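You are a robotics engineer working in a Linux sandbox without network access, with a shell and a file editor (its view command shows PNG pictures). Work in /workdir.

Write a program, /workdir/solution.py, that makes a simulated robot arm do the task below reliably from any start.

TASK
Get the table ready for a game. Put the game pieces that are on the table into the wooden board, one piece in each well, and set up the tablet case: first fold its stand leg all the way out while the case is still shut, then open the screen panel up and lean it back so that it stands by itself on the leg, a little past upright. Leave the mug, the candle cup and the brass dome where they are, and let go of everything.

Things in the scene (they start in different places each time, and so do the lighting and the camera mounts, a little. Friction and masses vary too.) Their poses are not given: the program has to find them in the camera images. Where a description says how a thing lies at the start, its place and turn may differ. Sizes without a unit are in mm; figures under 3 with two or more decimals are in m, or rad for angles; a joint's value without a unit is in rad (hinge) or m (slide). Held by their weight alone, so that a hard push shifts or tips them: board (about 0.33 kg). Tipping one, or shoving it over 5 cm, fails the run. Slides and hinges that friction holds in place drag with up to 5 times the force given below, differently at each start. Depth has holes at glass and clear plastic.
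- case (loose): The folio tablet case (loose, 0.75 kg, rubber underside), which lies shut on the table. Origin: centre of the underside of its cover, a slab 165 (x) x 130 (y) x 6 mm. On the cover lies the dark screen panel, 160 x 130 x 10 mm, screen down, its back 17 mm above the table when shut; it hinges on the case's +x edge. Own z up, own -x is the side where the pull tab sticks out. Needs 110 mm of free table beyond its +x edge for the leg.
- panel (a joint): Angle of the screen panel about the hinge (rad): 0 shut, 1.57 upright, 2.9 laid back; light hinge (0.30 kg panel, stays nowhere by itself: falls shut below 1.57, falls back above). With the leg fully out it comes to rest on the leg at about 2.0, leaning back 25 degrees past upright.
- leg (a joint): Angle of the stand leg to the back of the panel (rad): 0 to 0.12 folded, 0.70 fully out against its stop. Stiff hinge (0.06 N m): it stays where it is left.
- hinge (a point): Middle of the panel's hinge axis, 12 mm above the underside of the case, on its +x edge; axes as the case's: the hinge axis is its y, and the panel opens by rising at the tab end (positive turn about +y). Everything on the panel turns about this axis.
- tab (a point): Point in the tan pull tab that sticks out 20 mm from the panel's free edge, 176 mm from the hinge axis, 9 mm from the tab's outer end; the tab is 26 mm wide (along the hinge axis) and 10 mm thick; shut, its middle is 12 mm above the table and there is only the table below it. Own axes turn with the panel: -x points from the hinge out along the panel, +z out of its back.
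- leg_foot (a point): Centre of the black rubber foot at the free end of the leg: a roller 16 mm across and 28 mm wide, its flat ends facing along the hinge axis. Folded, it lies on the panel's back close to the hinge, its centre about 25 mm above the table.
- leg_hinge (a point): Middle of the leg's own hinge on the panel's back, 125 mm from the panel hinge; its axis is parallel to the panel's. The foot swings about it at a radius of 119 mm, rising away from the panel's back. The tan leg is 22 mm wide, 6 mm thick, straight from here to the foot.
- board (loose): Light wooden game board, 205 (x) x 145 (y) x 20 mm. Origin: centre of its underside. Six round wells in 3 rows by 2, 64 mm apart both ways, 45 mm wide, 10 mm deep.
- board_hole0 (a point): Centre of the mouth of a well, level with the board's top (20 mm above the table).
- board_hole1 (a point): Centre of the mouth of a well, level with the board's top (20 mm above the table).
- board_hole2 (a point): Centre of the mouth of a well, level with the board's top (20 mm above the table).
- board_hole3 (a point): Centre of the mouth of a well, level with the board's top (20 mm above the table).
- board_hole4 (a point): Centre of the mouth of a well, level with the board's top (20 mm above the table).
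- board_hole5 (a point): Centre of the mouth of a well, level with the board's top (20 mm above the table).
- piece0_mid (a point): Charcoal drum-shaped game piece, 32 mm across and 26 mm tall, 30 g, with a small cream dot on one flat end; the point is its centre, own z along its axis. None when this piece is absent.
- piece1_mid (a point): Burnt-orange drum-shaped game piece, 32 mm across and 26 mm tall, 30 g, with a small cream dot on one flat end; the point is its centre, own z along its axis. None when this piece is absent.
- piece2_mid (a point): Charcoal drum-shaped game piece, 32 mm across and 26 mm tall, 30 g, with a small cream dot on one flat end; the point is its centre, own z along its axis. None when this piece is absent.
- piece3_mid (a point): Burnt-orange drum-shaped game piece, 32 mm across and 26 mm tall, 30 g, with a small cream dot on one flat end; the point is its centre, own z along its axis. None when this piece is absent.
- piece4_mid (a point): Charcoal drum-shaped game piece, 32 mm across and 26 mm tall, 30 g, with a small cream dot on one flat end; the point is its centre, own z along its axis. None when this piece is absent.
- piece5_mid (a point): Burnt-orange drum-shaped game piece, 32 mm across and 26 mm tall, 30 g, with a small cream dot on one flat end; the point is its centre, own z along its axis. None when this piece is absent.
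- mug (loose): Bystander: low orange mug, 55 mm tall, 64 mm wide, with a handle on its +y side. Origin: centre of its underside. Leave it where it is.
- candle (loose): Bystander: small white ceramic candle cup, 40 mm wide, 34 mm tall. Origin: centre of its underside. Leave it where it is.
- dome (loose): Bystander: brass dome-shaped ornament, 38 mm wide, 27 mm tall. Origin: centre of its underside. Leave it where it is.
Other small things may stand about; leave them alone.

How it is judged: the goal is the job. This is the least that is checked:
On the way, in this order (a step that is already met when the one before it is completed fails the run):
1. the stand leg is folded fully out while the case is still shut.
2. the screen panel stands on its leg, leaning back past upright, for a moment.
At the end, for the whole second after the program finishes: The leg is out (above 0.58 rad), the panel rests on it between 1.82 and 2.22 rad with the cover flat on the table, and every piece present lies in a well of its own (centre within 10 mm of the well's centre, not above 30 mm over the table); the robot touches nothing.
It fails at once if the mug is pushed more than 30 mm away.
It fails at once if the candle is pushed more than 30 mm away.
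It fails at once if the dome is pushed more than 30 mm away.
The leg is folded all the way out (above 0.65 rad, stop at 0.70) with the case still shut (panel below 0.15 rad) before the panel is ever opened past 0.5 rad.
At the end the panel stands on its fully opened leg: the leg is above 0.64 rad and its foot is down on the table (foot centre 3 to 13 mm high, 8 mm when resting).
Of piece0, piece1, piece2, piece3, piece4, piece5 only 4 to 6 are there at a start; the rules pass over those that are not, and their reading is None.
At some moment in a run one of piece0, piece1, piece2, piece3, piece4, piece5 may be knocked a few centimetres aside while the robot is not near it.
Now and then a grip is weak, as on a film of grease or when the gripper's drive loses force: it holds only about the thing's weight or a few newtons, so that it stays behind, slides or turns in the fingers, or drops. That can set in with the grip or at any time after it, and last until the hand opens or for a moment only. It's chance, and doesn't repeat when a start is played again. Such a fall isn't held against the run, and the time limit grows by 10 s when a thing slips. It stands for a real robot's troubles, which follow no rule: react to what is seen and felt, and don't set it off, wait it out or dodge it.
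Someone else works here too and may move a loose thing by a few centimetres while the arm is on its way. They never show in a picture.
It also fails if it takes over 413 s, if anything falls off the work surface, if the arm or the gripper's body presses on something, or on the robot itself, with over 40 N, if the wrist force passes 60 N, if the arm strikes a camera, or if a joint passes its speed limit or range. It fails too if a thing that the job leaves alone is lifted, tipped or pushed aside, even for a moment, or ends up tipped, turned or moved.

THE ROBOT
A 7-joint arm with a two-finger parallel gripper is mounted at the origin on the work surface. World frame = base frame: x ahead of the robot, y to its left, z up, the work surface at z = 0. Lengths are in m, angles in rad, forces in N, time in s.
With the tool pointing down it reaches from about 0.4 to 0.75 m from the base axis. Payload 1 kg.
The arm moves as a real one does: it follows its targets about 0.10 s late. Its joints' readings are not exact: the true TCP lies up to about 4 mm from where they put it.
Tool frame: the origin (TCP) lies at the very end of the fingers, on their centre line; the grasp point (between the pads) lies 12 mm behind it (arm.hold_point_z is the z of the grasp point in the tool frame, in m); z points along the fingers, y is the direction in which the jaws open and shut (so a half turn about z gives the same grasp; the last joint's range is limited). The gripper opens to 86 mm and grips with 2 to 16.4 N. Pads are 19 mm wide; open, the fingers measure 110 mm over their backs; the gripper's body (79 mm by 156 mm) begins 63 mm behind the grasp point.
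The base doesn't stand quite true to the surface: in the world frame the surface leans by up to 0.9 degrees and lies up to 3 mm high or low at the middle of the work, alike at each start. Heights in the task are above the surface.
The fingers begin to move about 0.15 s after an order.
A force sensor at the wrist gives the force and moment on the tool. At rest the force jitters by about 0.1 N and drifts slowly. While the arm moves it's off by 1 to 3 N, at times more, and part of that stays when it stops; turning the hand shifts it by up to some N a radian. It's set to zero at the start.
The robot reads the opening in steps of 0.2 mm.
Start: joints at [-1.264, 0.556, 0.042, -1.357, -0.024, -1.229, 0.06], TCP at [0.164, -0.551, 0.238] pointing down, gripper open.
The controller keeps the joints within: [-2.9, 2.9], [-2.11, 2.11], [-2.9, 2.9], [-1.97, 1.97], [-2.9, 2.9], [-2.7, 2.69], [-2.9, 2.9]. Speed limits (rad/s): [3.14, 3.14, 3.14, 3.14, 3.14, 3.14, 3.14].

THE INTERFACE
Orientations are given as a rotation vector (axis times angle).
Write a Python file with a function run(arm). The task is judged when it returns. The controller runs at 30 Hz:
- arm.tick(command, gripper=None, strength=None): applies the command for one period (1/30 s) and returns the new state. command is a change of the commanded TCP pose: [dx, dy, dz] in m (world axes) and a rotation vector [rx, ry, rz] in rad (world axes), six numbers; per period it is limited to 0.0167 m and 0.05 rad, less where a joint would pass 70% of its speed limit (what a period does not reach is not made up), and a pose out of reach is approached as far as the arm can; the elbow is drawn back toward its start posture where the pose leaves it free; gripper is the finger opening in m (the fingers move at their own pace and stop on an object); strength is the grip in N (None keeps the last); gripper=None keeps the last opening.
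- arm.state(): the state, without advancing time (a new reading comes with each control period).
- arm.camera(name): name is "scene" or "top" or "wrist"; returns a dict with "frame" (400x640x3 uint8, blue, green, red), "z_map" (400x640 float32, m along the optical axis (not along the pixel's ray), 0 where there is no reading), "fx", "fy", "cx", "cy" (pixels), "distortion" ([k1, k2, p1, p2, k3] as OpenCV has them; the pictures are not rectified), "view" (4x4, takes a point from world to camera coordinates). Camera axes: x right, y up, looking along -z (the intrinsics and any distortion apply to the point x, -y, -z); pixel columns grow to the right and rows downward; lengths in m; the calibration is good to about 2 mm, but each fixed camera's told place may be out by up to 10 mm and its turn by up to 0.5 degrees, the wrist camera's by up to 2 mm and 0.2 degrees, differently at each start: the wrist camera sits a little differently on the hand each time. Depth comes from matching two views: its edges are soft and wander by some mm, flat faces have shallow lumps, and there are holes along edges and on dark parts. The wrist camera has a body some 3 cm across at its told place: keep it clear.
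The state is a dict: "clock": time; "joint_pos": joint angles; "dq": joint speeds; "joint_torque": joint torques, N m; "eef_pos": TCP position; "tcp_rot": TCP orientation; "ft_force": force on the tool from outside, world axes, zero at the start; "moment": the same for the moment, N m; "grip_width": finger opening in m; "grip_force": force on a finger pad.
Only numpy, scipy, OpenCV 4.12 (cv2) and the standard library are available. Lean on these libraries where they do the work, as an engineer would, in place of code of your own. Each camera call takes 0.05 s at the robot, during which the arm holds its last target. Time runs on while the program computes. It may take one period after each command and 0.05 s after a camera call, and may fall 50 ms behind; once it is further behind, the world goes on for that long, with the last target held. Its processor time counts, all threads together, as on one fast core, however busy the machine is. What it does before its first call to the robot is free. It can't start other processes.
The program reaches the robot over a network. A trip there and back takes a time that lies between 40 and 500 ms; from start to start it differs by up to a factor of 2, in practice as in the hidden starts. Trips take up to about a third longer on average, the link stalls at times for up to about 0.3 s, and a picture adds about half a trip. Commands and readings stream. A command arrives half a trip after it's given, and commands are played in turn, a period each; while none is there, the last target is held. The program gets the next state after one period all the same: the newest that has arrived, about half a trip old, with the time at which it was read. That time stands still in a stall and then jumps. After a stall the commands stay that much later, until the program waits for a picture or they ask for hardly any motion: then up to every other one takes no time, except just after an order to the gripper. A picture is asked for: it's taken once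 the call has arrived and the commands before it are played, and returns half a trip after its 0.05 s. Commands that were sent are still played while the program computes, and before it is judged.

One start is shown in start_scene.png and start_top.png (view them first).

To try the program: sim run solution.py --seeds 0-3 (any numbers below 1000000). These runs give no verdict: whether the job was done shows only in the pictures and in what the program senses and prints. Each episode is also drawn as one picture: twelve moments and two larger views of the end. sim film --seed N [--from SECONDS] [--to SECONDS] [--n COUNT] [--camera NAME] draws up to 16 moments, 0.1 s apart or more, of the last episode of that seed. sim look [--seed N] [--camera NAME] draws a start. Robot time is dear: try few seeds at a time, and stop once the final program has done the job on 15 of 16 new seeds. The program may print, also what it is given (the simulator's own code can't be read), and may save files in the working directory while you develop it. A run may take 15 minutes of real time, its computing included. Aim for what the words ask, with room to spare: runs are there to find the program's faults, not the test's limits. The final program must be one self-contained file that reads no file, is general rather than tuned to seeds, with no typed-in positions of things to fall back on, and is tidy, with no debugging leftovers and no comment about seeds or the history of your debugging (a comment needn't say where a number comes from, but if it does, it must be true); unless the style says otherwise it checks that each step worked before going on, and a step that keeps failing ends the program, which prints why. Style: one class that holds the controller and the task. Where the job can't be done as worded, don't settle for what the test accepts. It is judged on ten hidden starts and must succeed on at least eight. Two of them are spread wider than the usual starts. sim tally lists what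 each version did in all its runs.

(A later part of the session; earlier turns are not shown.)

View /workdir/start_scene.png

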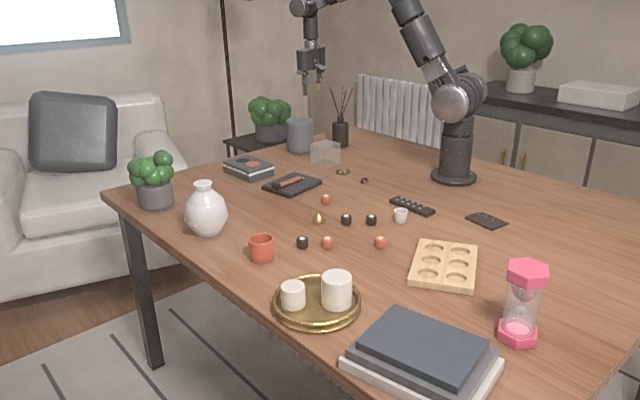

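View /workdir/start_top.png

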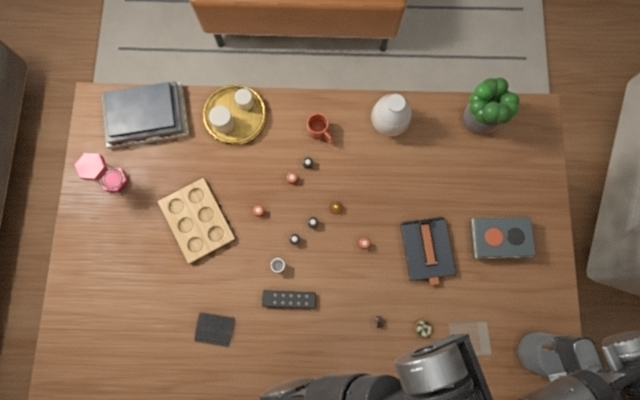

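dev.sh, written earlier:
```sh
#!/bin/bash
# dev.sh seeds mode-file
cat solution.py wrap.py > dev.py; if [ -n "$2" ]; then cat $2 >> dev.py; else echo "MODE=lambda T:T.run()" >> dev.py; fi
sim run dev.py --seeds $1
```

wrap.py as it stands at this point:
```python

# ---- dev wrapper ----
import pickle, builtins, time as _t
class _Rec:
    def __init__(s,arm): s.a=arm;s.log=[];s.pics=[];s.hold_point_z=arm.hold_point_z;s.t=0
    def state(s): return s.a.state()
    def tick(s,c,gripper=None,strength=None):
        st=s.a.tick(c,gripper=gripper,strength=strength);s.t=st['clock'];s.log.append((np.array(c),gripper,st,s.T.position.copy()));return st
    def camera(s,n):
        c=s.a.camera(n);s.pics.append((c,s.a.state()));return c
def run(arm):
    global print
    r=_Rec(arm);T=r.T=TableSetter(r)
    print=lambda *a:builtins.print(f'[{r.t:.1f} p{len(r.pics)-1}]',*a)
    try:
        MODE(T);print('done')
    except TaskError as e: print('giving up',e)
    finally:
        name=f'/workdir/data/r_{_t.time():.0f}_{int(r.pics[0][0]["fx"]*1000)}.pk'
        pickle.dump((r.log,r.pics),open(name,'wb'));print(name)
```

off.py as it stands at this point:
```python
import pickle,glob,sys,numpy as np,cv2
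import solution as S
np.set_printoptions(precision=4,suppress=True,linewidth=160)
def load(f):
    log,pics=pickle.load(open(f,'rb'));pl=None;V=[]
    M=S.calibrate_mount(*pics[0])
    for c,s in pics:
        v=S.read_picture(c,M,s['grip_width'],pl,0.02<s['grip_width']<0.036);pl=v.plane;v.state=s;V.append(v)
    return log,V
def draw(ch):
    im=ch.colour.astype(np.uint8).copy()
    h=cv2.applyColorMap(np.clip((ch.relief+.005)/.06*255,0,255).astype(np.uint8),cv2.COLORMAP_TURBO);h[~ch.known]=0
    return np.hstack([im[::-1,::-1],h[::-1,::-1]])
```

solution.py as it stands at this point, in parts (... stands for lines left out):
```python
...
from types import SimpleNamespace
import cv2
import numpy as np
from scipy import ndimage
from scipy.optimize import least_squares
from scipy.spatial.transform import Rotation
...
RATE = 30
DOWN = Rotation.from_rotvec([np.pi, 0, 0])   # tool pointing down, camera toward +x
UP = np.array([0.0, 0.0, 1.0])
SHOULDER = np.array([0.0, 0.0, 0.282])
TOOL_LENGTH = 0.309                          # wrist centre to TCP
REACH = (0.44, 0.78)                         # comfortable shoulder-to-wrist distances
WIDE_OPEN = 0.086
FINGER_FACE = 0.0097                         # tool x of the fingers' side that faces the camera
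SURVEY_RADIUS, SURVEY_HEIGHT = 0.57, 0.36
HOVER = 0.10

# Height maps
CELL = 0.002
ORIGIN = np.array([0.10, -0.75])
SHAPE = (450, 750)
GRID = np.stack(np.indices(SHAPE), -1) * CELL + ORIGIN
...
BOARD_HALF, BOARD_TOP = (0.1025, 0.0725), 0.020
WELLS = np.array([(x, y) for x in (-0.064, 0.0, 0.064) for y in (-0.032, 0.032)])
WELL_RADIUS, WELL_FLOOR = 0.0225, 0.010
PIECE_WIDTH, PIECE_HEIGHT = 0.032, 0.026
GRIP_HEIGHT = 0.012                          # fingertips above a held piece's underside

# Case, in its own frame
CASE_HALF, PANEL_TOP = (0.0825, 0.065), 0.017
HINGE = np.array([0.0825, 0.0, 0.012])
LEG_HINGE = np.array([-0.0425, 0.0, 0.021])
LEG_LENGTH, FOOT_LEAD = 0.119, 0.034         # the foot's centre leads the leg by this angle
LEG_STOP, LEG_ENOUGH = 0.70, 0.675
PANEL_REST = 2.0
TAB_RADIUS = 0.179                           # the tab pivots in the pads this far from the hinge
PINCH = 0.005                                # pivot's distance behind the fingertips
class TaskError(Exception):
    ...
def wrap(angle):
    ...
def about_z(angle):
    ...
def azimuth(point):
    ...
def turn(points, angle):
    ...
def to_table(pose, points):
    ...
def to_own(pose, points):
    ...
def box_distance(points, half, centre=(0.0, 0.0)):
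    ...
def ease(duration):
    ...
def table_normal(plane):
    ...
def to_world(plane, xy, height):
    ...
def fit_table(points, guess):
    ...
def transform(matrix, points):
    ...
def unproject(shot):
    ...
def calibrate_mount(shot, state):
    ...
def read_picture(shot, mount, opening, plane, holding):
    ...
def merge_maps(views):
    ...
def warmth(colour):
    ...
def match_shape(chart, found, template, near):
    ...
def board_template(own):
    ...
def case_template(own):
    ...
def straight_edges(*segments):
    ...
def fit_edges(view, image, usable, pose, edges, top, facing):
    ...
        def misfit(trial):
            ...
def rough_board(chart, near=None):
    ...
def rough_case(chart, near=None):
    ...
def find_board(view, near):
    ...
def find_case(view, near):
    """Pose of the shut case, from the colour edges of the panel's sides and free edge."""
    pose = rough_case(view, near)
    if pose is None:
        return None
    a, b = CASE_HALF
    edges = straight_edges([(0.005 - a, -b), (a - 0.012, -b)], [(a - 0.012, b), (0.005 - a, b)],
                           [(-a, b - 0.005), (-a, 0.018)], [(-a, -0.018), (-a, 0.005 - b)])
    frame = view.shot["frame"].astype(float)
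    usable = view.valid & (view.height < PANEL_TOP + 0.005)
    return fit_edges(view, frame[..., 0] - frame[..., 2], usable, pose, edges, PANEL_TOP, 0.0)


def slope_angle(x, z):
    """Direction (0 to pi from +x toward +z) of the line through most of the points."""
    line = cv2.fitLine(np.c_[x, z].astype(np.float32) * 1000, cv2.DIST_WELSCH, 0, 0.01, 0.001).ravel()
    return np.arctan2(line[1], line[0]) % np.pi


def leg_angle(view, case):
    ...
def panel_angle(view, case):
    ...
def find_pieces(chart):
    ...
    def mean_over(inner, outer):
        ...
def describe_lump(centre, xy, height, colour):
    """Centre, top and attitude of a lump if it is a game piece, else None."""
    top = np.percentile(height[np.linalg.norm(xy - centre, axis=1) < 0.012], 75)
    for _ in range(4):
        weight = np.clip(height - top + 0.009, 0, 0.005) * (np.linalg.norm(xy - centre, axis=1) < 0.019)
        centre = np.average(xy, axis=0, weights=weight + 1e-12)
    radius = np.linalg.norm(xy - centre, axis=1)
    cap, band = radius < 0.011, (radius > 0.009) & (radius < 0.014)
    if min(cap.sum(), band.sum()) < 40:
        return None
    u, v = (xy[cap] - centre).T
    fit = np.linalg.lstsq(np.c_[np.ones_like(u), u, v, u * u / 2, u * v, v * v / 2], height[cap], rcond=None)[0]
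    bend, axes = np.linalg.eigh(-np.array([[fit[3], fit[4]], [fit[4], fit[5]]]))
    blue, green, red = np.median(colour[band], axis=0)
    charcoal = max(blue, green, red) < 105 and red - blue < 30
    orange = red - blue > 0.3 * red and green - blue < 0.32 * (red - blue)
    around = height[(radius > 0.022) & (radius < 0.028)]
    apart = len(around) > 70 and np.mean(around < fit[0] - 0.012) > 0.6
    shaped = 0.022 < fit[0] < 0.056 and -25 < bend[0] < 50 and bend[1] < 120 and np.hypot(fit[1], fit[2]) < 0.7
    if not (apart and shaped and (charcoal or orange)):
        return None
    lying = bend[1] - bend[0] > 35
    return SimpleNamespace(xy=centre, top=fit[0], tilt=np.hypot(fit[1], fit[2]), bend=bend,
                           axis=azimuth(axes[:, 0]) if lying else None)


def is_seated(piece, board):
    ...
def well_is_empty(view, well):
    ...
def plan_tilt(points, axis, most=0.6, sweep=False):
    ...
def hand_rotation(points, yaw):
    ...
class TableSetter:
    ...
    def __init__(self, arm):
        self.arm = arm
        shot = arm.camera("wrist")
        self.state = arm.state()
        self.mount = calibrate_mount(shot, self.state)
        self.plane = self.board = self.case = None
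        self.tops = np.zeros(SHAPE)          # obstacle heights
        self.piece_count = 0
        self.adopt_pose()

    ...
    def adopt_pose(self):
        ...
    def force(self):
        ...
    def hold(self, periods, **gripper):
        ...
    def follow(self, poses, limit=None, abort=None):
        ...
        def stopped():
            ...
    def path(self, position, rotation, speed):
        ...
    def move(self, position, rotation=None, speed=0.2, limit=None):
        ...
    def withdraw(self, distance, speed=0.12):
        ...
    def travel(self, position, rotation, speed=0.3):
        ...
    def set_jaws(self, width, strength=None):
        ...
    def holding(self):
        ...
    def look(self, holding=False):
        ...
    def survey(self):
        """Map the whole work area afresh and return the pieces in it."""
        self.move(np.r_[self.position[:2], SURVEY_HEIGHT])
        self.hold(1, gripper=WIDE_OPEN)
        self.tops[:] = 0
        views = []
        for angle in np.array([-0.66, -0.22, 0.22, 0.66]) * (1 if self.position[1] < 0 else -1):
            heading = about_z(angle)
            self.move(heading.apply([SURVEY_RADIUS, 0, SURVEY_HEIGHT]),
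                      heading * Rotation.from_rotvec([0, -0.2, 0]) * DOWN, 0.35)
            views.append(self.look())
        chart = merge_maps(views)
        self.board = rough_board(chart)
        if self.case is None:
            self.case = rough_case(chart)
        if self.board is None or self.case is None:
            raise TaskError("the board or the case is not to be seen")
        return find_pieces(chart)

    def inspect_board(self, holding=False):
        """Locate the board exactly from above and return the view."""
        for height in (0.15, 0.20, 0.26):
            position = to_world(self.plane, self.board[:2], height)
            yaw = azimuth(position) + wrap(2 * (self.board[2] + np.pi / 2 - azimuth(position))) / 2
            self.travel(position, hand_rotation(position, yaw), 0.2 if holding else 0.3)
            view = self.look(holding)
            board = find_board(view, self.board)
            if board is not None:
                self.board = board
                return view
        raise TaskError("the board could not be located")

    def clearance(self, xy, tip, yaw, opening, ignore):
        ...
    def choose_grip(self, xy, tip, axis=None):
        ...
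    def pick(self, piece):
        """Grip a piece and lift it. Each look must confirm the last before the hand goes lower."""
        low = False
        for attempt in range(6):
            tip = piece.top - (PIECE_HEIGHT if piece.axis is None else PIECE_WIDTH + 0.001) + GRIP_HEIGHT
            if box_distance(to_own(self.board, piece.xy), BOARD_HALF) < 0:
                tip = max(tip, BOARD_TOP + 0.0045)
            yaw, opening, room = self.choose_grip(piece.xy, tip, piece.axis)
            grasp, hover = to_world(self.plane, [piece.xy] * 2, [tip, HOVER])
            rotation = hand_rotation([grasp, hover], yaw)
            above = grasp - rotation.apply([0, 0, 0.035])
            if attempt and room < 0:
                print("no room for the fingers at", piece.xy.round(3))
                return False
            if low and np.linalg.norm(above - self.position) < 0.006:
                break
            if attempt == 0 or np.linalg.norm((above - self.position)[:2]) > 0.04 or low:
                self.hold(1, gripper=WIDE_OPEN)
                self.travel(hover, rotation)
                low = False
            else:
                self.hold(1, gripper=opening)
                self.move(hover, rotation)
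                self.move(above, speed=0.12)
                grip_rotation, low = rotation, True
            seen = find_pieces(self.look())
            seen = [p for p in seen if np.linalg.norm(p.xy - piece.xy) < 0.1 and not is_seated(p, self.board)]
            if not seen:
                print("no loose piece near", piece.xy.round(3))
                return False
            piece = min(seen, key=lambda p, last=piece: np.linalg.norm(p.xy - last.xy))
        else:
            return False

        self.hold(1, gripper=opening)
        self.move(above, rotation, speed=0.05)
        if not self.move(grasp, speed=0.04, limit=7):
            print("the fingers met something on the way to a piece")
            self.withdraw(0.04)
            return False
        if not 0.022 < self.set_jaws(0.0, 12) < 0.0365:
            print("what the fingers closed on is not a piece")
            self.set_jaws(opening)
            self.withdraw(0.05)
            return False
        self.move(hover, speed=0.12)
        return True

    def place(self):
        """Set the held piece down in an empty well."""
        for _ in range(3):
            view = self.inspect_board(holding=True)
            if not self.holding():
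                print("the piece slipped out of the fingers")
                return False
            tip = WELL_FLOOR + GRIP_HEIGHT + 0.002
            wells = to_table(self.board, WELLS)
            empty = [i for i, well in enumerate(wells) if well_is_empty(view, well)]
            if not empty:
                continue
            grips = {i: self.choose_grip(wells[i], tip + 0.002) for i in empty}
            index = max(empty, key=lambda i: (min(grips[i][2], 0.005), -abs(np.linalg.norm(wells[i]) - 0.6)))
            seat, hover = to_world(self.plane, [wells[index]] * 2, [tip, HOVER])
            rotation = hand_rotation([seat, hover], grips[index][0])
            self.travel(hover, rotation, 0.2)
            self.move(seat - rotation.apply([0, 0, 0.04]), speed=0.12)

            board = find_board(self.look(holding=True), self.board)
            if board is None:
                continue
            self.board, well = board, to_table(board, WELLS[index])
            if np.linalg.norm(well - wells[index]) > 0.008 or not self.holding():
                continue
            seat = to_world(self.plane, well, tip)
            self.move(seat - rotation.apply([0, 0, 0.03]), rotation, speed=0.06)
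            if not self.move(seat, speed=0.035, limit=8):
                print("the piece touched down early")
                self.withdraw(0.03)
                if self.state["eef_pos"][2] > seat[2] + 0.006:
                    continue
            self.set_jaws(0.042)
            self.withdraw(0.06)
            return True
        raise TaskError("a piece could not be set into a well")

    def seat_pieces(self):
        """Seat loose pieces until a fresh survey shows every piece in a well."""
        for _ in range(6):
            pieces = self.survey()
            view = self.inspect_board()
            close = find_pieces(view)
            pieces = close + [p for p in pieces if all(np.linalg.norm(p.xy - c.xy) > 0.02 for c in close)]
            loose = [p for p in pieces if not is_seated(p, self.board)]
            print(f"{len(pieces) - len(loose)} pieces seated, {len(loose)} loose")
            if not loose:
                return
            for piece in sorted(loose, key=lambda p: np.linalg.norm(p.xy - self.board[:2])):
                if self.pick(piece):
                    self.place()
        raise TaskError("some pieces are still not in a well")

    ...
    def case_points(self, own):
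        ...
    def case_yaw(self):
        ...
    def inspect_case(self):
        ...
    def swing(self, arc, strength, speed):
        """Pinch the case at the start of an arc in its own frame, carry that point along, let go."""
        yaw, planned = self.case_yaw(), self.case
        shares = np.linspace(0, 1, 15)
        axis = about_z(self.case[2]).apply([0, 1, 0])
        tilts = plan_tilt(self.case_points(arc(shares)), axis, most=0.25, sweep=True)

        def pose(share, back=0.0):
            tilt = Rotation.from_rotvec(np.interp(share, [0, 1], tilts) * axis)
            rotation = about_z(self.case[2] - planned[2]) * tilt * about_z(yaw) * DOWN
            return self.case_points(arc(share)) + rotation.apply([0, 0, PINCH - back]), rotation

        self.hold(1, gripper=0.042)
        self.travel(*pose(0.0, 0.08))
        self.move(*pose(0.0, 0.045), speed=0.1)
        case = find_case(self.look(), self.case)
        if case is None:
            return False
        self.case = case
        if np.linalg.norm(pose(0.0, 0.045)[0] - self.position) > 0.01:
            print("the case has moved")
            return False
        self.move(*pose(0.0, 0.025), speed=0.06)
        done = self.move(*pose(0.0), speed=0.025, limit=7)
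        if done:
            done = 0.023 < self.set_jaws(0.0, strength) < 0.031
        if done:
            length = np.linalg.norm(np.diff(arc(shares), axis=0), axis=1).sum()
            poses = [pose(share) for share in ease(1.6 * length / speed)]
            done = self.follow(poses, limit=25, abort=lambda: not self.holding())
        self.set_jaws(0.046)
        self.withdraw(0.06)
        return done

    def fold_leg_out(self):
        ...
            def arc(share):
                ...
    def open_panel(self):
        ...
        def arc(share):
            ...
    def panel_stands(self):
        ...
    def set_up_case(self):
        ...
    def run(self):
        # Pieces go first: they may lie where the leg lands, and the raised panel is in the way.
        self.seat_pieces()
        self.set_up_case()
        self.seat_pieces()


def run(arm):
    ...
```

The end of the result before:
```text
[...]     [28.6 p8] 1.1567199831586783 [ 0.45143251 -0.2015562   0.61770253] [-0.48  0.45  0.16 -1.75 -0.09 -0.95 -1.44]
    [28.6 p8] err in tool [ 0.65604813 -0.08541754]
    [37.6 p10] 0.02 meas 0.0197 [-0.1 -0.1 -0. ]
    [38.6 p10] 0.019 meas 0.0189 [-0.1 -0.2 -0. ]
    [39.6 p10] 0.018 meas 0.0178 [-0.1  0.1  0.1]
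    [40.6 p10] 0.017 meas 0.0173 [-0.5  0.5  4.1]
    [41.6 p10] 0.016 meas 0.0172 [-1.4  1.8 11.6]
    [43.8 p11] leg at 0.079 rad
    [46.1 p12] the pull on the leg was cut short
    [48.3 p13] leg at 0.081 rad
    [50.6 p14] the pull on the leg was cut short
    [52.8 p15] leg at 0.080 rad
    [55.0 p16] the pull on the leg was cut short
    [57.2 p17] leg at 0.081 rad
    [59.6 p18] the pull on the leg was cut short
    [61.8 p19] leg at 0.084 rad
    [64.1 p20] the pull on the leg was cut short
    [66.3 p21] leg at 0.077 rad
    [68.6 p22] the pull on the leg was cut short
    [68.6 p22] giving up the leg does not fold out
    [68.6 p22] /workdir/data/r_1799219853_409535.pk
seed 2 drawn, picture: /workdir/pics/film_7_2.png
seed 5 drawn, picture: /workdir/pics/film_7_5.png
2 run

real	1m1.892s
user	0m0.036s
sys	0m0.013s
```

```bash
cd /workdir; cat > a6.py <<'E'
from off import *
ims=[]
for f,near in zip(sorted(glob.glob('data/r_*.pk')),([.451,-.202,.617],[.511,.334,-1.841])):
    log,V=load(f);near=np.array(near)
    for i in (6,7,8,11,12):
        v=V[i];c=S.find_case(v,near);print(i,S.rough_case(v,near),c)
        if c is None:c=near
        fr=v.shot['frame'].astype(float);im=fr[...,0]-fr[...,2]
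        xs=np.arange(.08,.095,.0002);own=np.array([[(x,y) for x in xs] for y in np.r_[np.arange(-.055,-.02,.002),np.arange(.02,.055,.002)]])
        W=S.to_world(v.plane,S.to_table(c,own),.012*np.ones(own.shape[:2])).reshape(-1,3)
        px=cv2.projectPoints(S.transform(np.diag([1.,-1,-1,1])@np.linalg.inv(v.camera),W),np.zeros(3),np.zeros(3),v.matrix,v.shot['distortion'])[0].reshape(*own.shape[:2],2).transpose(2,0,1)[::-1]
        g=-S.ndimage.gaussian_filter1d(S.ndimage.map_coordinates(im,px,order=1).mean(0),4,order=1,mode='nearest')
        print('  edge',xs[g.argmax()],'eye',S.to_own(c,v.eye[:2]),v.eye[2])
    ims.append(np.hstack([V[11].shot['frame'],V[12].shot['frame']]))
cv2.imwrite('m.png',np.vstack(ims))
E
python3 a6.py
```

View /workdir/m.png

```text
6 [ 0.452 -0.202  0.617] [ 0.4511 -0.2028  0.6173]
  edge 0.08720000000000021 eye [-0.0487 -0.0396] 0.3179020026296533
7 [ 0.452 -0.202  0.617] [ 0.4519 -0.2026  0.617 ]
  edge 0.08600000000000017 eye [ 0.0435 -0.0536] 0.31800608415909243
8 [ 0.452 -0.202  0.617] [ 0.4514 -0.2016  0.6177]
  edge 0.08600000000000017 eye [0.0576 0.038 ] 0.31942926263860705
11 [ 0.452 -0.202  0.617] [ 0.4518 -0.2019  0.6165]
  edge 0.08580000000000017 eye [0.0683 0.0048] 0.31711240389183204
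12 [ 0.452 -0.202  0.617] None
  edge 0.08620000000000018 eye [0.1439 0.0058] 0.22033741204596305
6 [ 0.512  0.334 -1.841] [ 0.5109  0.3337 -1.8417]
  edge 0.08600000000000017 eye [0.0331 0.0428] 0.3136529931341766
7 [ 0.512  0.334 -1.841] [ 0.5115  0.3345 -1.8414]
  edge 0.08760000000000022 eye [-0.0627  0.0258] 0.31444521362344247
8 [ 0.512  0.334 -1.841] [ 0.5109  0.3351 -1.8409]
  edge 0.08720000000000021 eye [-0.0452 -0.0698] 0.31716399218692914
11 [ 0.512  0.334 -1.841] [ 0.5113  0.335  -1.8414]
  edge 0.08760000000000022 eye [-0.0703 -0.0023] 0.31881932690818116
12 [ 0.508  0.326 -1.841] None
  edge 0.08560000000000016 eye [ 0.0068 -0.0047] 0.21195492398215274
```

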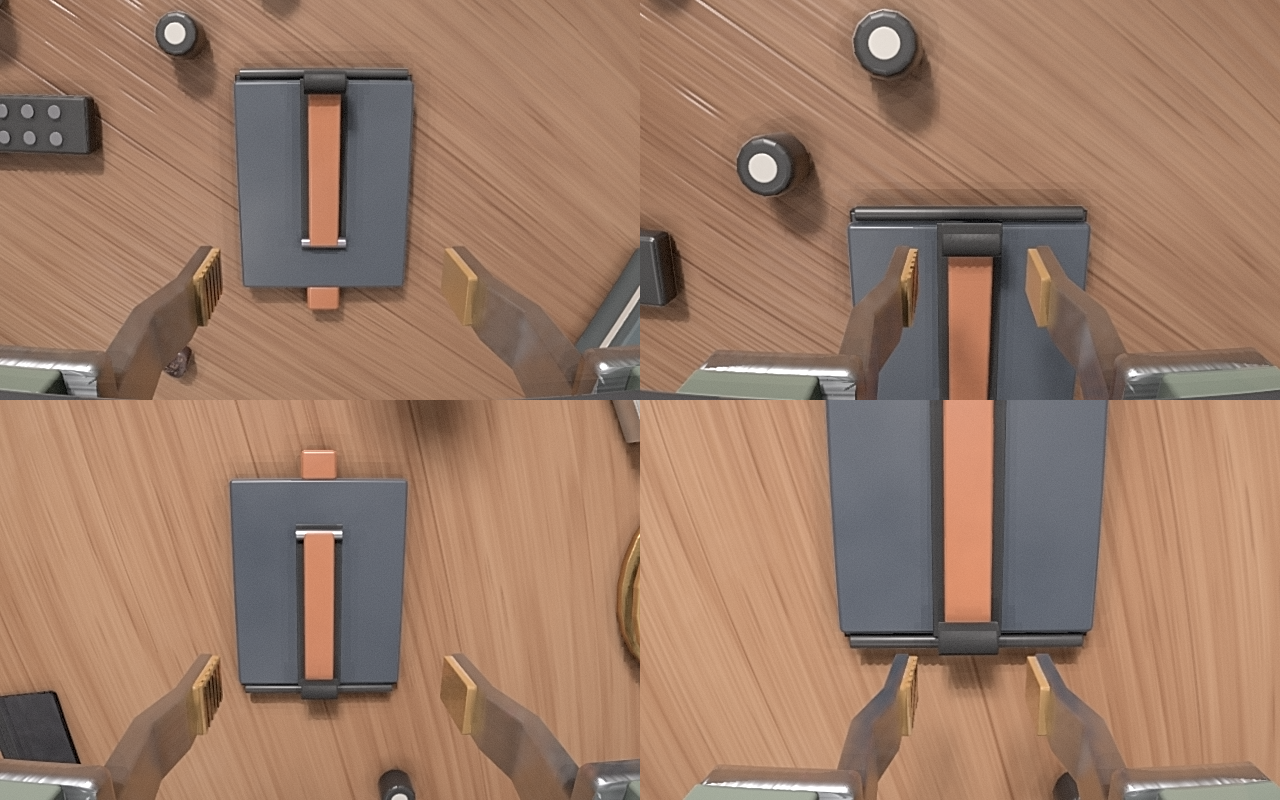

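```bash
cd /workdir; python3 - <<'E'
s=open('solution.py').read()
a=s.index('    a, b = CASE_HALF\n');b=s.index('def slope_angle')
s=s[:a]+'''    a, b = CASE_HALF
    c = HINGE[0] + HINGE_RADIUS
    panel = straight_edges([(0.005 - a, -b), (a - 0.012, -b)], [(a - 0.012, b), (0.005 - a, b)],
                           [(-a, b - 0.005), (-a, 0.018)], [(-a, -0.018), (-a, 0.005 - b)])
    barrel = straight_edges([(c, 0.008 - b), (c, -0.018)], [(c, 0.018), (c, b - 0.008)])
    top, facing = np.repeat([[PANEL_TOP, HINGE[2]], [0.0, HINGE[2]]], [len(panel), len(barrel)], axis=1)
    frame = view.shot["frame"].astype(float)
    usable = view.valid & (view.height < PANEL_TOP + 0.005)
    return fit_edges(view, frame[..., 0] - frame[..., 2], usable, pose, np.vstack([panel, barrel]), top, facing)


'''+s[b:]
s=s.replace("from the colour edges of the panel's sides and free edge.","from the colour edges of its panel and hinge barrel.")
s=s.replace("HINGE = np.array([0.0825, 0.0, 0.012])","HINGE, HINGE_RADIUS = np.array([0.0825, 0.0, 0.012]), 0.004")
s=s.replace("FINGER_FACE = 0.0097","FINGER_FACE = 0.0094")
open('solution.py','w').write(s)
E
python3 a6.py | grep -v edge; mv data/r_* old/; time ./dev.sh 2,5
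```

```text
6 [ 0.452 -0.202  0.617] [ 0.4514 -0.2024  0.617 ]
7 [ 0.452 -0.202  0.617] [ 0.4514 -0.2026  0.6171]
8 [ 0.452 -0.202  0.617] [ 0.4511 -0.2021  0.6173]
11 [ 0.452 -0.202  0.617] [ 0.4513 -0.2022  0.6172]
12 [ 0.452 -0.202  0.617] [ 0.451  -0.2032  0.6153]
6 [ 0.512  0.334 -1.841] [ 0.5108  0.3341 -1.8415]
7 [ 0.512  0.334 -1.841] [ 0.5111  0.3339 -1.8418]
8 [ 0.512  0.334 -1.841] [ 0.5111  0.3345 -1.8412]
11 [ 0.512  0.334 -1.841] [ 0.5111  0.3343 -1.8417]
12 [ 0.508  0.326 -1.841] [ 0.5112  0.3346 -1.8418]
seed 2: stopped at 185.67 s: the program stopped with an error, or used up its computing time (185.67 s, 11.0 s of it while the program computed)
  peaks (forces smoothed over 0.04 s; joint_speed as a share of its limit): {'wrist_N': 4.24, 'joint_speed': 0.38}; upsets: ['piece5 knocked at 53.5 s', 'case was moved 19 mm at 93.9 s']
  printed:
    Traceback (most recent call last):
      File "/workdir/dev.py", line 819, in run
        pickle.dump((r.log,r.pics),open(name,'wb'));print(name)
        ~~~~~~~~~~~^^^^^^^^^^^^^^^^^^^^^^^^^^^^^^^^
    OSError: [Errno 27] File too large
    [16.7 p5] 0 pieces seated, 4 loose
    [123.6 p27] 4 pieces seated, 0 loose
    [128.6 p28] leg at 0.020 rad
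    [141.5 p30] leg at 0.697 rad
    [144.5 p31] the pull on the tab was cut short
    [150.6 p33] leg at 0.701 rad
    [153.7 p34] the pull on the tab was cut short
    [159.6 p36] leg at 0.703 rad
    [162.6 p37] the pull on the tab was cut short
    [168.6 p39] leg at 0.698 rad
    [171.5 p40] the pull on the tab was cut short
    [177.5 p42] leg at 0.702 rad
    [180.5 p43] the pull on the tab was cut short
    [184.6 p44] giving up the panel does not stay open
seed 5: stopped at 164.97 s: the program stopped with an error, or used up its computing time (164.97 s, 10.43 s of it while the program computed)
  peaks (forces smoothed over 0.04 s; joint_speed as a share of its limit): {'wrist_N': 8.67, 'joint_speed': 0.34}; upsets: ['piece4 knocked at 50.3 s']
  printed:
    Traceback (most recent call last):
      File "/workdir/dev.py", line 819, in run
        pickle.dump((r.log,r.pics),open(name,'wb'));print(name)
        ~~~~~~~~~~~^^^^^^^^^^^^^^^^^^^^^^^^^^^^^^^^
    OSError: [Errno 27] File too large
    [14.7 p5] 0 pieces seated, 4 loose
    [116.1 p27] 4 pieces seated, 0 loose
    [119.6 p28] leg at 0.079 rad
    [131.6 p30] leg at 0.697 rad
    [150.3 p32] panel at 2.004 rad
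    [164.2 p37] 4 pieces seated, 0 loose
    [164.2 p37] done
seed 2 drawn, picture: /workdir/pics/film_9_2.png
seed 5 drawn, picture: /workdir/pics/film_9_5.png
2 run

real	2m18.655s
user	0m0.033s
sys	0m0.003s
```

View /workdir/pics/film_9_5.png

```bash
cd /workdir; ls -la data; sim film --seed 2 --from 143.5 --to 145 --n 4 --camera wrist; sim film --seed 5 --from 135 --to 148 --n 16 --camera wrist
```

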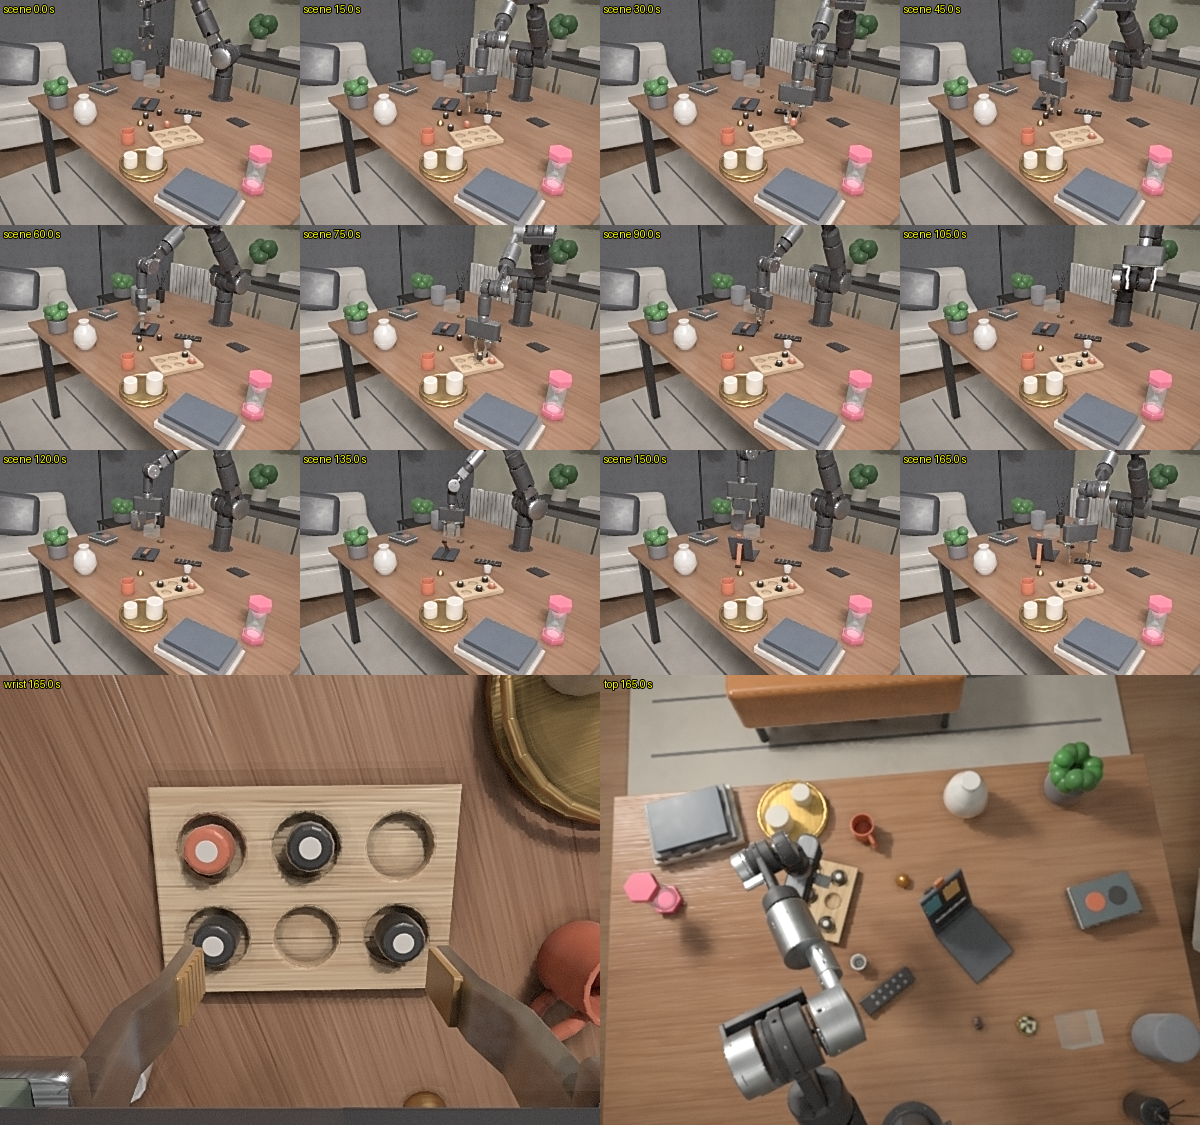

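```text
total 159572
drwxr-xr-x 2 agent agent     4096 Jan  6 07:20 .
drwxr-xr-x 5 agent agent     4096 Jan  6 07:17 ..
-rw-r--r-- 1 agent agent 29174461 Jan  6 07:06 probe.pk
-rw-r--r-- 1 agent agent 67108864 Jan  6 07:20 r_1799220021_409535.pk
-rw-r--r-- 1 agent agent 67108864 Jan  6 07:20 r_1799220040_409535.pk
picture: /workdir/pics/part_0_2.png
picture: /workdir/pics/part_1_5.png
```

View /workdir/pics/part_0_2.png

View /workdir/pics/part_1_5.png

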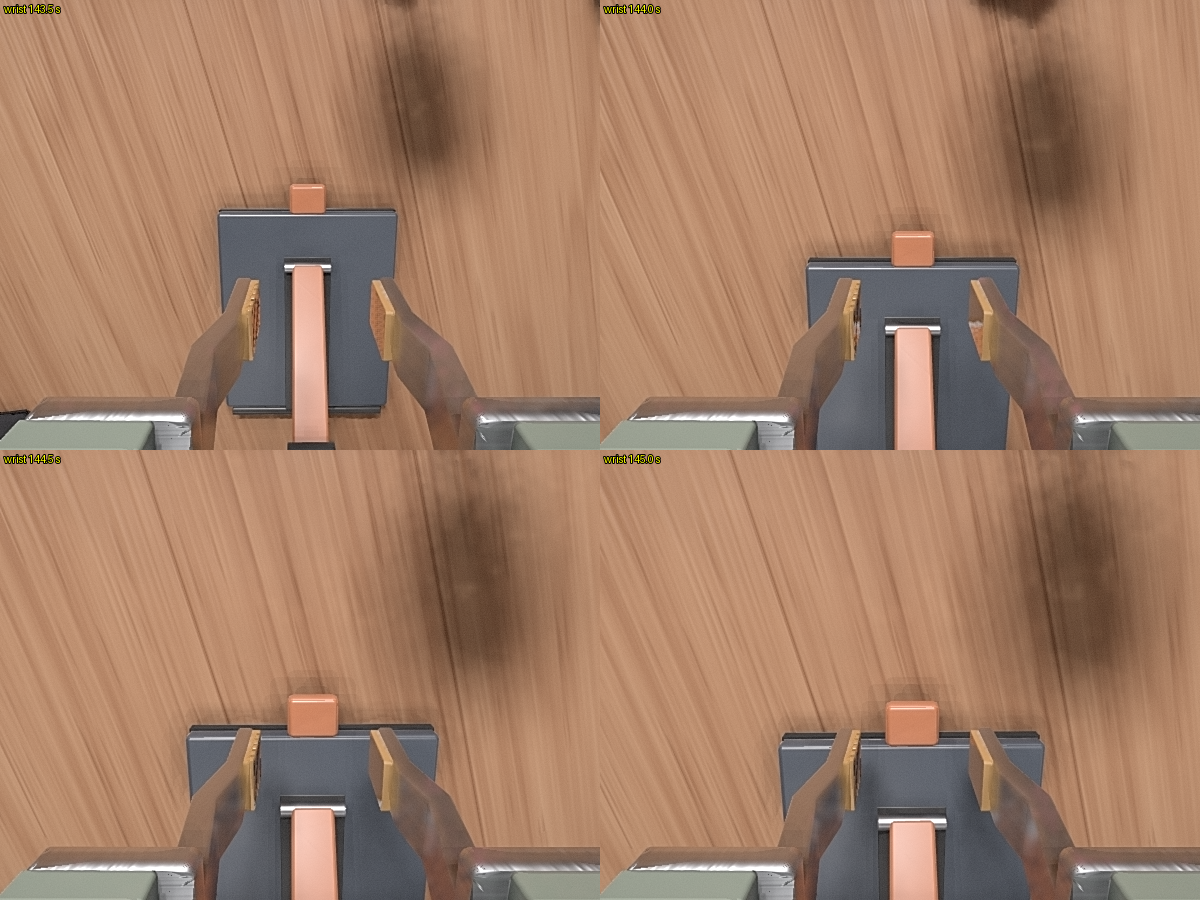

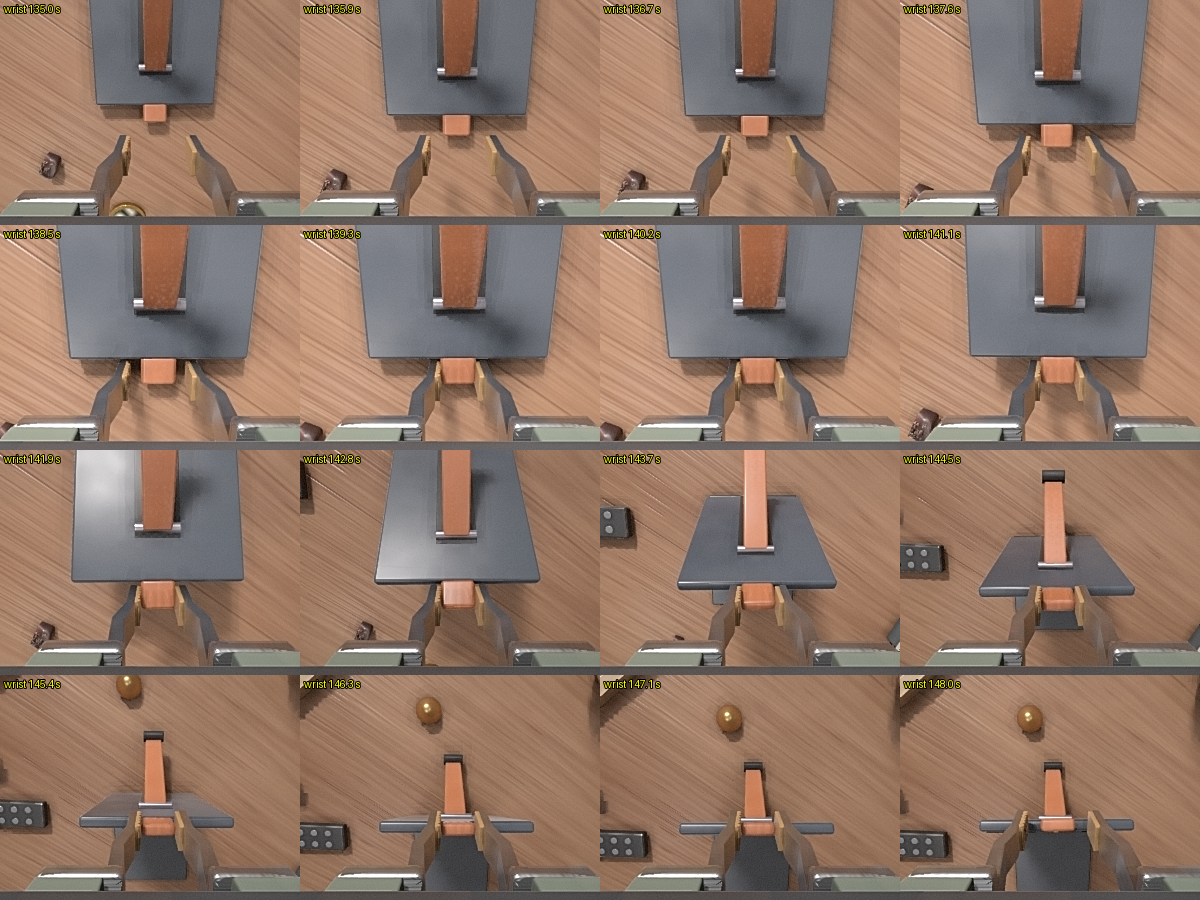

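```bash
cd /workdir; python3 - <<'E'
s=open('solution.py').read()
def rep(a,b):
    global s
    assert s.count(a)==1,(s.count(a),a)
    s=s.replace(a,b)
rep('''        self.travel(*pose(0.0, 0.08))
        self.move(*pose(0.0, 0.045), speed=0.1)
        case = find_case(self.look(), self.case)
        if case is None:
            return False
        self.case = case
        if np.linalg.norm(pose(0.0, 0.045)[0] - self.position) > 0.01:
            print("the case has moved")
            return False
        self.move(*pose(0.0, 0.025), speed=0.06)
''','''        for back in (0.08, 0.12):
            self.travel(*pose(0.0, back))
            case = find_case(self.look(), self.case)
            if case is not None:
                break
        else:
            return False
        self.case = case
        if np.linalg.norm(pose(0.0, back)[0] - self.position) > 0.01:
            print("the case has moved")
            return False
        self.move(*pose(0.0, 0.025), speed=0.08)
''')
rep('''    around = height[(radius > 0.022) & (radius < 0.028)]
    apart = len(around) > 70 and np.mean(around < fit[0] - 0.012) > 0.6
''','''    ring = (radius > 0.022) & (radius < 0.028)
    if ring.sum() < 70:
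        return None
    # The folded leg is a tan lump too, but it rises less far above the panel than a piece would.
    on_panel = np.mean((height[ring] > PANEL_TOP - 0.004) & (warmth(colour[ring]) < 0.1)) > 0.4
    apart = np.mean(height[ring] < fit[0] - 0.012) > 0.6 and not (on_panel and fit[0] < PANEL_TOP + 0.024)
''')
rep('''        self.move(np.r_[self.position[:2], SURVEY_HEIGHT])
        self.hold(1, gripper=WIDE_OPEN)
        self.tops[:] = 0
        views = []
''','''        self.hold(1, gripper=WIDE_OPEN)
        views = []
''')
rep('''            self.move(heading.apply([SURVEY_RADIUS, 0, SURVEY_HEIGHT]),
                      heading * Rotation.from_rotvec([0, -0.2, 0]) * DOWN, 0.35)
            views.append(self.look())
''','''            self.travel(heading.apply([SURVEY_RADIUS, 0, SURVEY_HEIGHT]),
                        heading * Rotation.from_rotvec([0, -0.2, 0]) * DOWN, 0.35)
            views.append(self.look())
        self.tops = np.max([view.tops for view in views], axis=0)
''')
rep('''    def inspect_board(self''','''    def hover_over(self, xy, height=HOVER):
        """A point over a place, at least `height` up and above whatever stands near the fingers."""
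        near = np.linalg.norm(GRID - xy, axis=-1) < 0.075
        return to_world(self.plane, xy, max(height, self.tops[near].max(initial=0.0) + 0.03))

    def inspect_board(self''')
rep("position = to_world(self.plane, self.board[:2], height)","position = self.hover_over(self.board[:2], height)")
rep("grasp, hover = to_world(self.plane, [piece.xy] * 2, [tip, HOVER])","grasp, hover = to_world(self.plane, piece.xy, tip), self.hover_over(piece.xy)")
rep("seat, hover = to_world(self.plane, [wells[index]] * 2, [tip, HOVER])","seat, hover = to_world(self.plane, wells[index], tip), self.hover_over(wells[index])")
rep("grip_rotation, low = rotation, True","low = True")
rep('''                print("no loose piece near", piece.xy.round(3))
''','''                print("no loose piece near", piece.xy.round(3))
                self.misses.append(piece.xy)
''')
rep('''                print("the piece touched down early")
                self.withdraw(0.03)
                if self.state["eef_pos"][2] > seat[2] + 0.006:
                    continue
''','''                print("the piece touched down early")
''')
a=s.index('    def seat_pieces');b=s.index('    # Case\n')
s=s[:a]+'''    def take_stock(self):
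        """The number of seated pieces, and the loose ones with the nearest to the board first."""
        surveyed = self.survey()
        off_board = [p for p in surveyed if box_distance(to_own(self.board, p.xy), BOARD_HALF) > 0]
        close = find_pieces(self.inspect_board())
        pieces = close + [p for p in off_board if all(np.linalg.norm(p.xy - c.xy) > 0.02 for c in close)]
        loose = [p for p in pieces if not is_seated(p, self.board)]
        seated = len(pieces) - len(loose)
        loose = [p for p in loose if sum(np.linalg.norm(p.xy - miss) < 0.015 for miss in self.misses) < 2]
        print(f"{seated} pieces seated, {len(loose)} loose")
        self.piece_count = self.piece_count or seated + len(loose)
        return seated, sorted(loose, key=lambda p: box_distance(to_own(self.board, p.xy), BOARD_HALF))

    def seat_pieces(self):
        """Seat pieces until a fresh survey shows no loose one; return how many are in wells."""
        for _ in range(7):
            seated, loose = self.take_stock()
            if not loose:
                return seated
            for piece in loose:
                if self.pick(piece) and not self.place():
                    break
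        raise TaskError("some pieces are still not in a well")

'''+s[b:]
rep('''        self.seat_pieces()
        self.set_up_case()
        self.seat_pieces()
''','''        self.move(np.r_[self.position[:2], SURVEY_HEIGHT])
        self.seat_pieces()
        self.set_up_case()
        if self.seat_pieces() < self.piece_count:
            raise TaskError("a piece that was on the table can no longer be found")
''')
rep('''        # Pieces go first: they may lie where the leg lands, and the raised panel is in the way.
        self.move(np.r_[self.position[:2], SURVEY_HEIGHT])
''','''        self.move(np.r_[self.position[:2], SURVEY_HEIGHT])
        # Pieces go first: they may lie where the leg lands, and the raised panel is in the way.
''')
rep("        self.piece_count = 0\n","        self.piece_count = 0\n        self.misses = []                     # places where a close look found no piece after all\n")
open('solution.py','w').write(s)
s=open('wrap.py').read()
rep("pickle.dump((r.log,r.pics),open(name,'wb'))","pickle.dump((r.log,[({**c,'frame':cv2.imencode('.png',c['frame'])[1],'z_map':cv2.imencode('.png',np.clip(c['z_map']*20000,0,65535).round().astype(np.uint16))[1]},s) for c,s in r.pics]),open(name,'wb'))")
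rep('''{_t.time():.0f}_{int(r.pics[0][0]["fx"]*1000)}''','''{_t.time():.0f}_{int(r.pics[0][0]["frame"].sum())%1000}''')
rep("s.T.position.copy()","s.T.position.copy(),s.T.rotation.as_rotvec()")
s+='''
_op=TableSetter.open_panel
def _op2(T):
    own=to_own(T.case,GRID);m=(T.tops>.006)&(box_distance(own,(.105,.075),(-.005,0))>0)
    print('case',T.case.round(3),'landing room',box_distance(own[m],(.01,.014),(.1775,0)).min().round(3),'tab room',box_distance(own[m],(.01,.03),(-.0965,0)).min().round(3))
    return _op(T)
TableSetter.open_panel=_op2
'''
open('wrap.py','w').write(s)
s=open('off.py').read()
rep("pl=None;V=[]","pl=None;V=[]\n    for c,s in pics: c['frame']=cv2.imdecode(c['frame'],1);c['z_map']=(cv2.imdecode(c['z_map'],-1)/20000).astype(np.float32)")
open('off.py','w').write(s)
E
rm data/r_*; time ./dev.sh 2,3,4,6
```

```text
seed 2: ran (180.65 s, 11.9 s of it while the program computed)
  peaks (forces smoothed over 0.04 s; joint_speed as a share of its limit): {'wrist_N': 6.51, 'joint_speed': 0.38}; upsets: ['piece5 knocked at 47.8 s', 'case was moved 19 mm at 95.9 s']
  printed:
    [16.8 p5] 0 pieces seated, 4 loose
    [124.0 p27] 4 pieces seated, 0 loose
    [129.0 p28] leg at 0.019 rad
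    [142.0 p30] leg at 0.701 rad
    [142.0 p30] case [ 0.512  0.333 -1.832] landing room 0.058 tab room 0.135
    [163.4 p33] panel at 1.997 rad
    [177.3 p38] 4 pieces seated, 0 loose
    [177.3 p38] done
    [177.3 p38] /workdir/data/r_1799220322_12.pk
seed 3: ran (196.14 s, 12.47 s of it while the program computed)
  peaks (forces smoothed over 0.04 s; joint_speed as a share of its limit): {'wrist_N': 10.32, 'joint_speed': 0.37}; upsets: ['piece5 knocked at 39.6 s', 'case was moved 25 mm at 39.6 s']
  printed:
    [14.9 p5] 0 pieces seated, 5 loose
    [142.2 p30] 5 pieces seated, 0 loose
    [145.7 p31] leg at 0.090 rad
    [157.7 p33] leg at 0.700 rad
    [157.7 p33] case [ 0.388 -0.155 -2.197] landing room 0.055 tab room 0.072
    [179.3 p36] panel at 1.999 rad
    [193.0 p41] 5 pieces seated, 0 loose
    [193.0 p41] done
    [193.0 p41] /workdir/data/r_1799220332_542.pk
seed 4: ran (151.77 s, 9.06 s of it while the program computed)
  peaks (forces smoothed over 0.04 s; joint_speed as a share of its limit): {'wrist_N': 3.9, 'joint_speed': 0.34}
  printed:
    [17.2 p5] 0 pieces seated, 6 loose
    [148.8 p30] giving up a piece could not be set into a well
    [148.8 p30] /workdir/data/r_1799220298_485.pk
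seed 6: ran (174.43 s, 11.71 s of it while the program computed)
  peaks (forces smoothed over 0.04 s; joint_speed as a share of its limit): {'wrist_N': 6.18, 'joint_speed': 0.36}; upsets: ['piece0 knocked at 17.8 s']
  printed:
    [17.4 p5] 0 pieces seated, 4 loose
    [121.3 p27] 4 pieces seated, 0 loose
    [125.2 p28] leg at 0.051 rad
    [138.1 p30] leg at 0.678 rad
    [138.1 p30] case [ 0.599  0.261 -0.752] landing room 0.049 tab room 0.209
    [156.7 p32] panel at 2.001 rad
    [171.1 p37] 4 pieces seated, 0 loose
    [171.1 p37] done
    [171.1 p37] /workdir/data/r_1799220315_385.pk
seed 2 drawn, picture: /workdir/pics/film_13_2.png
seed 3 drawn, picture: /workdir/pics/film_13_3.png
seed 4 drawn, picture: /workdir/pics/film_13_4.png
seed 6 drawn, picture: /workdir/pics/film_13_6.png
4 run

real	2m39.385s
user	0m0.028s
sys	0m0.012s
```

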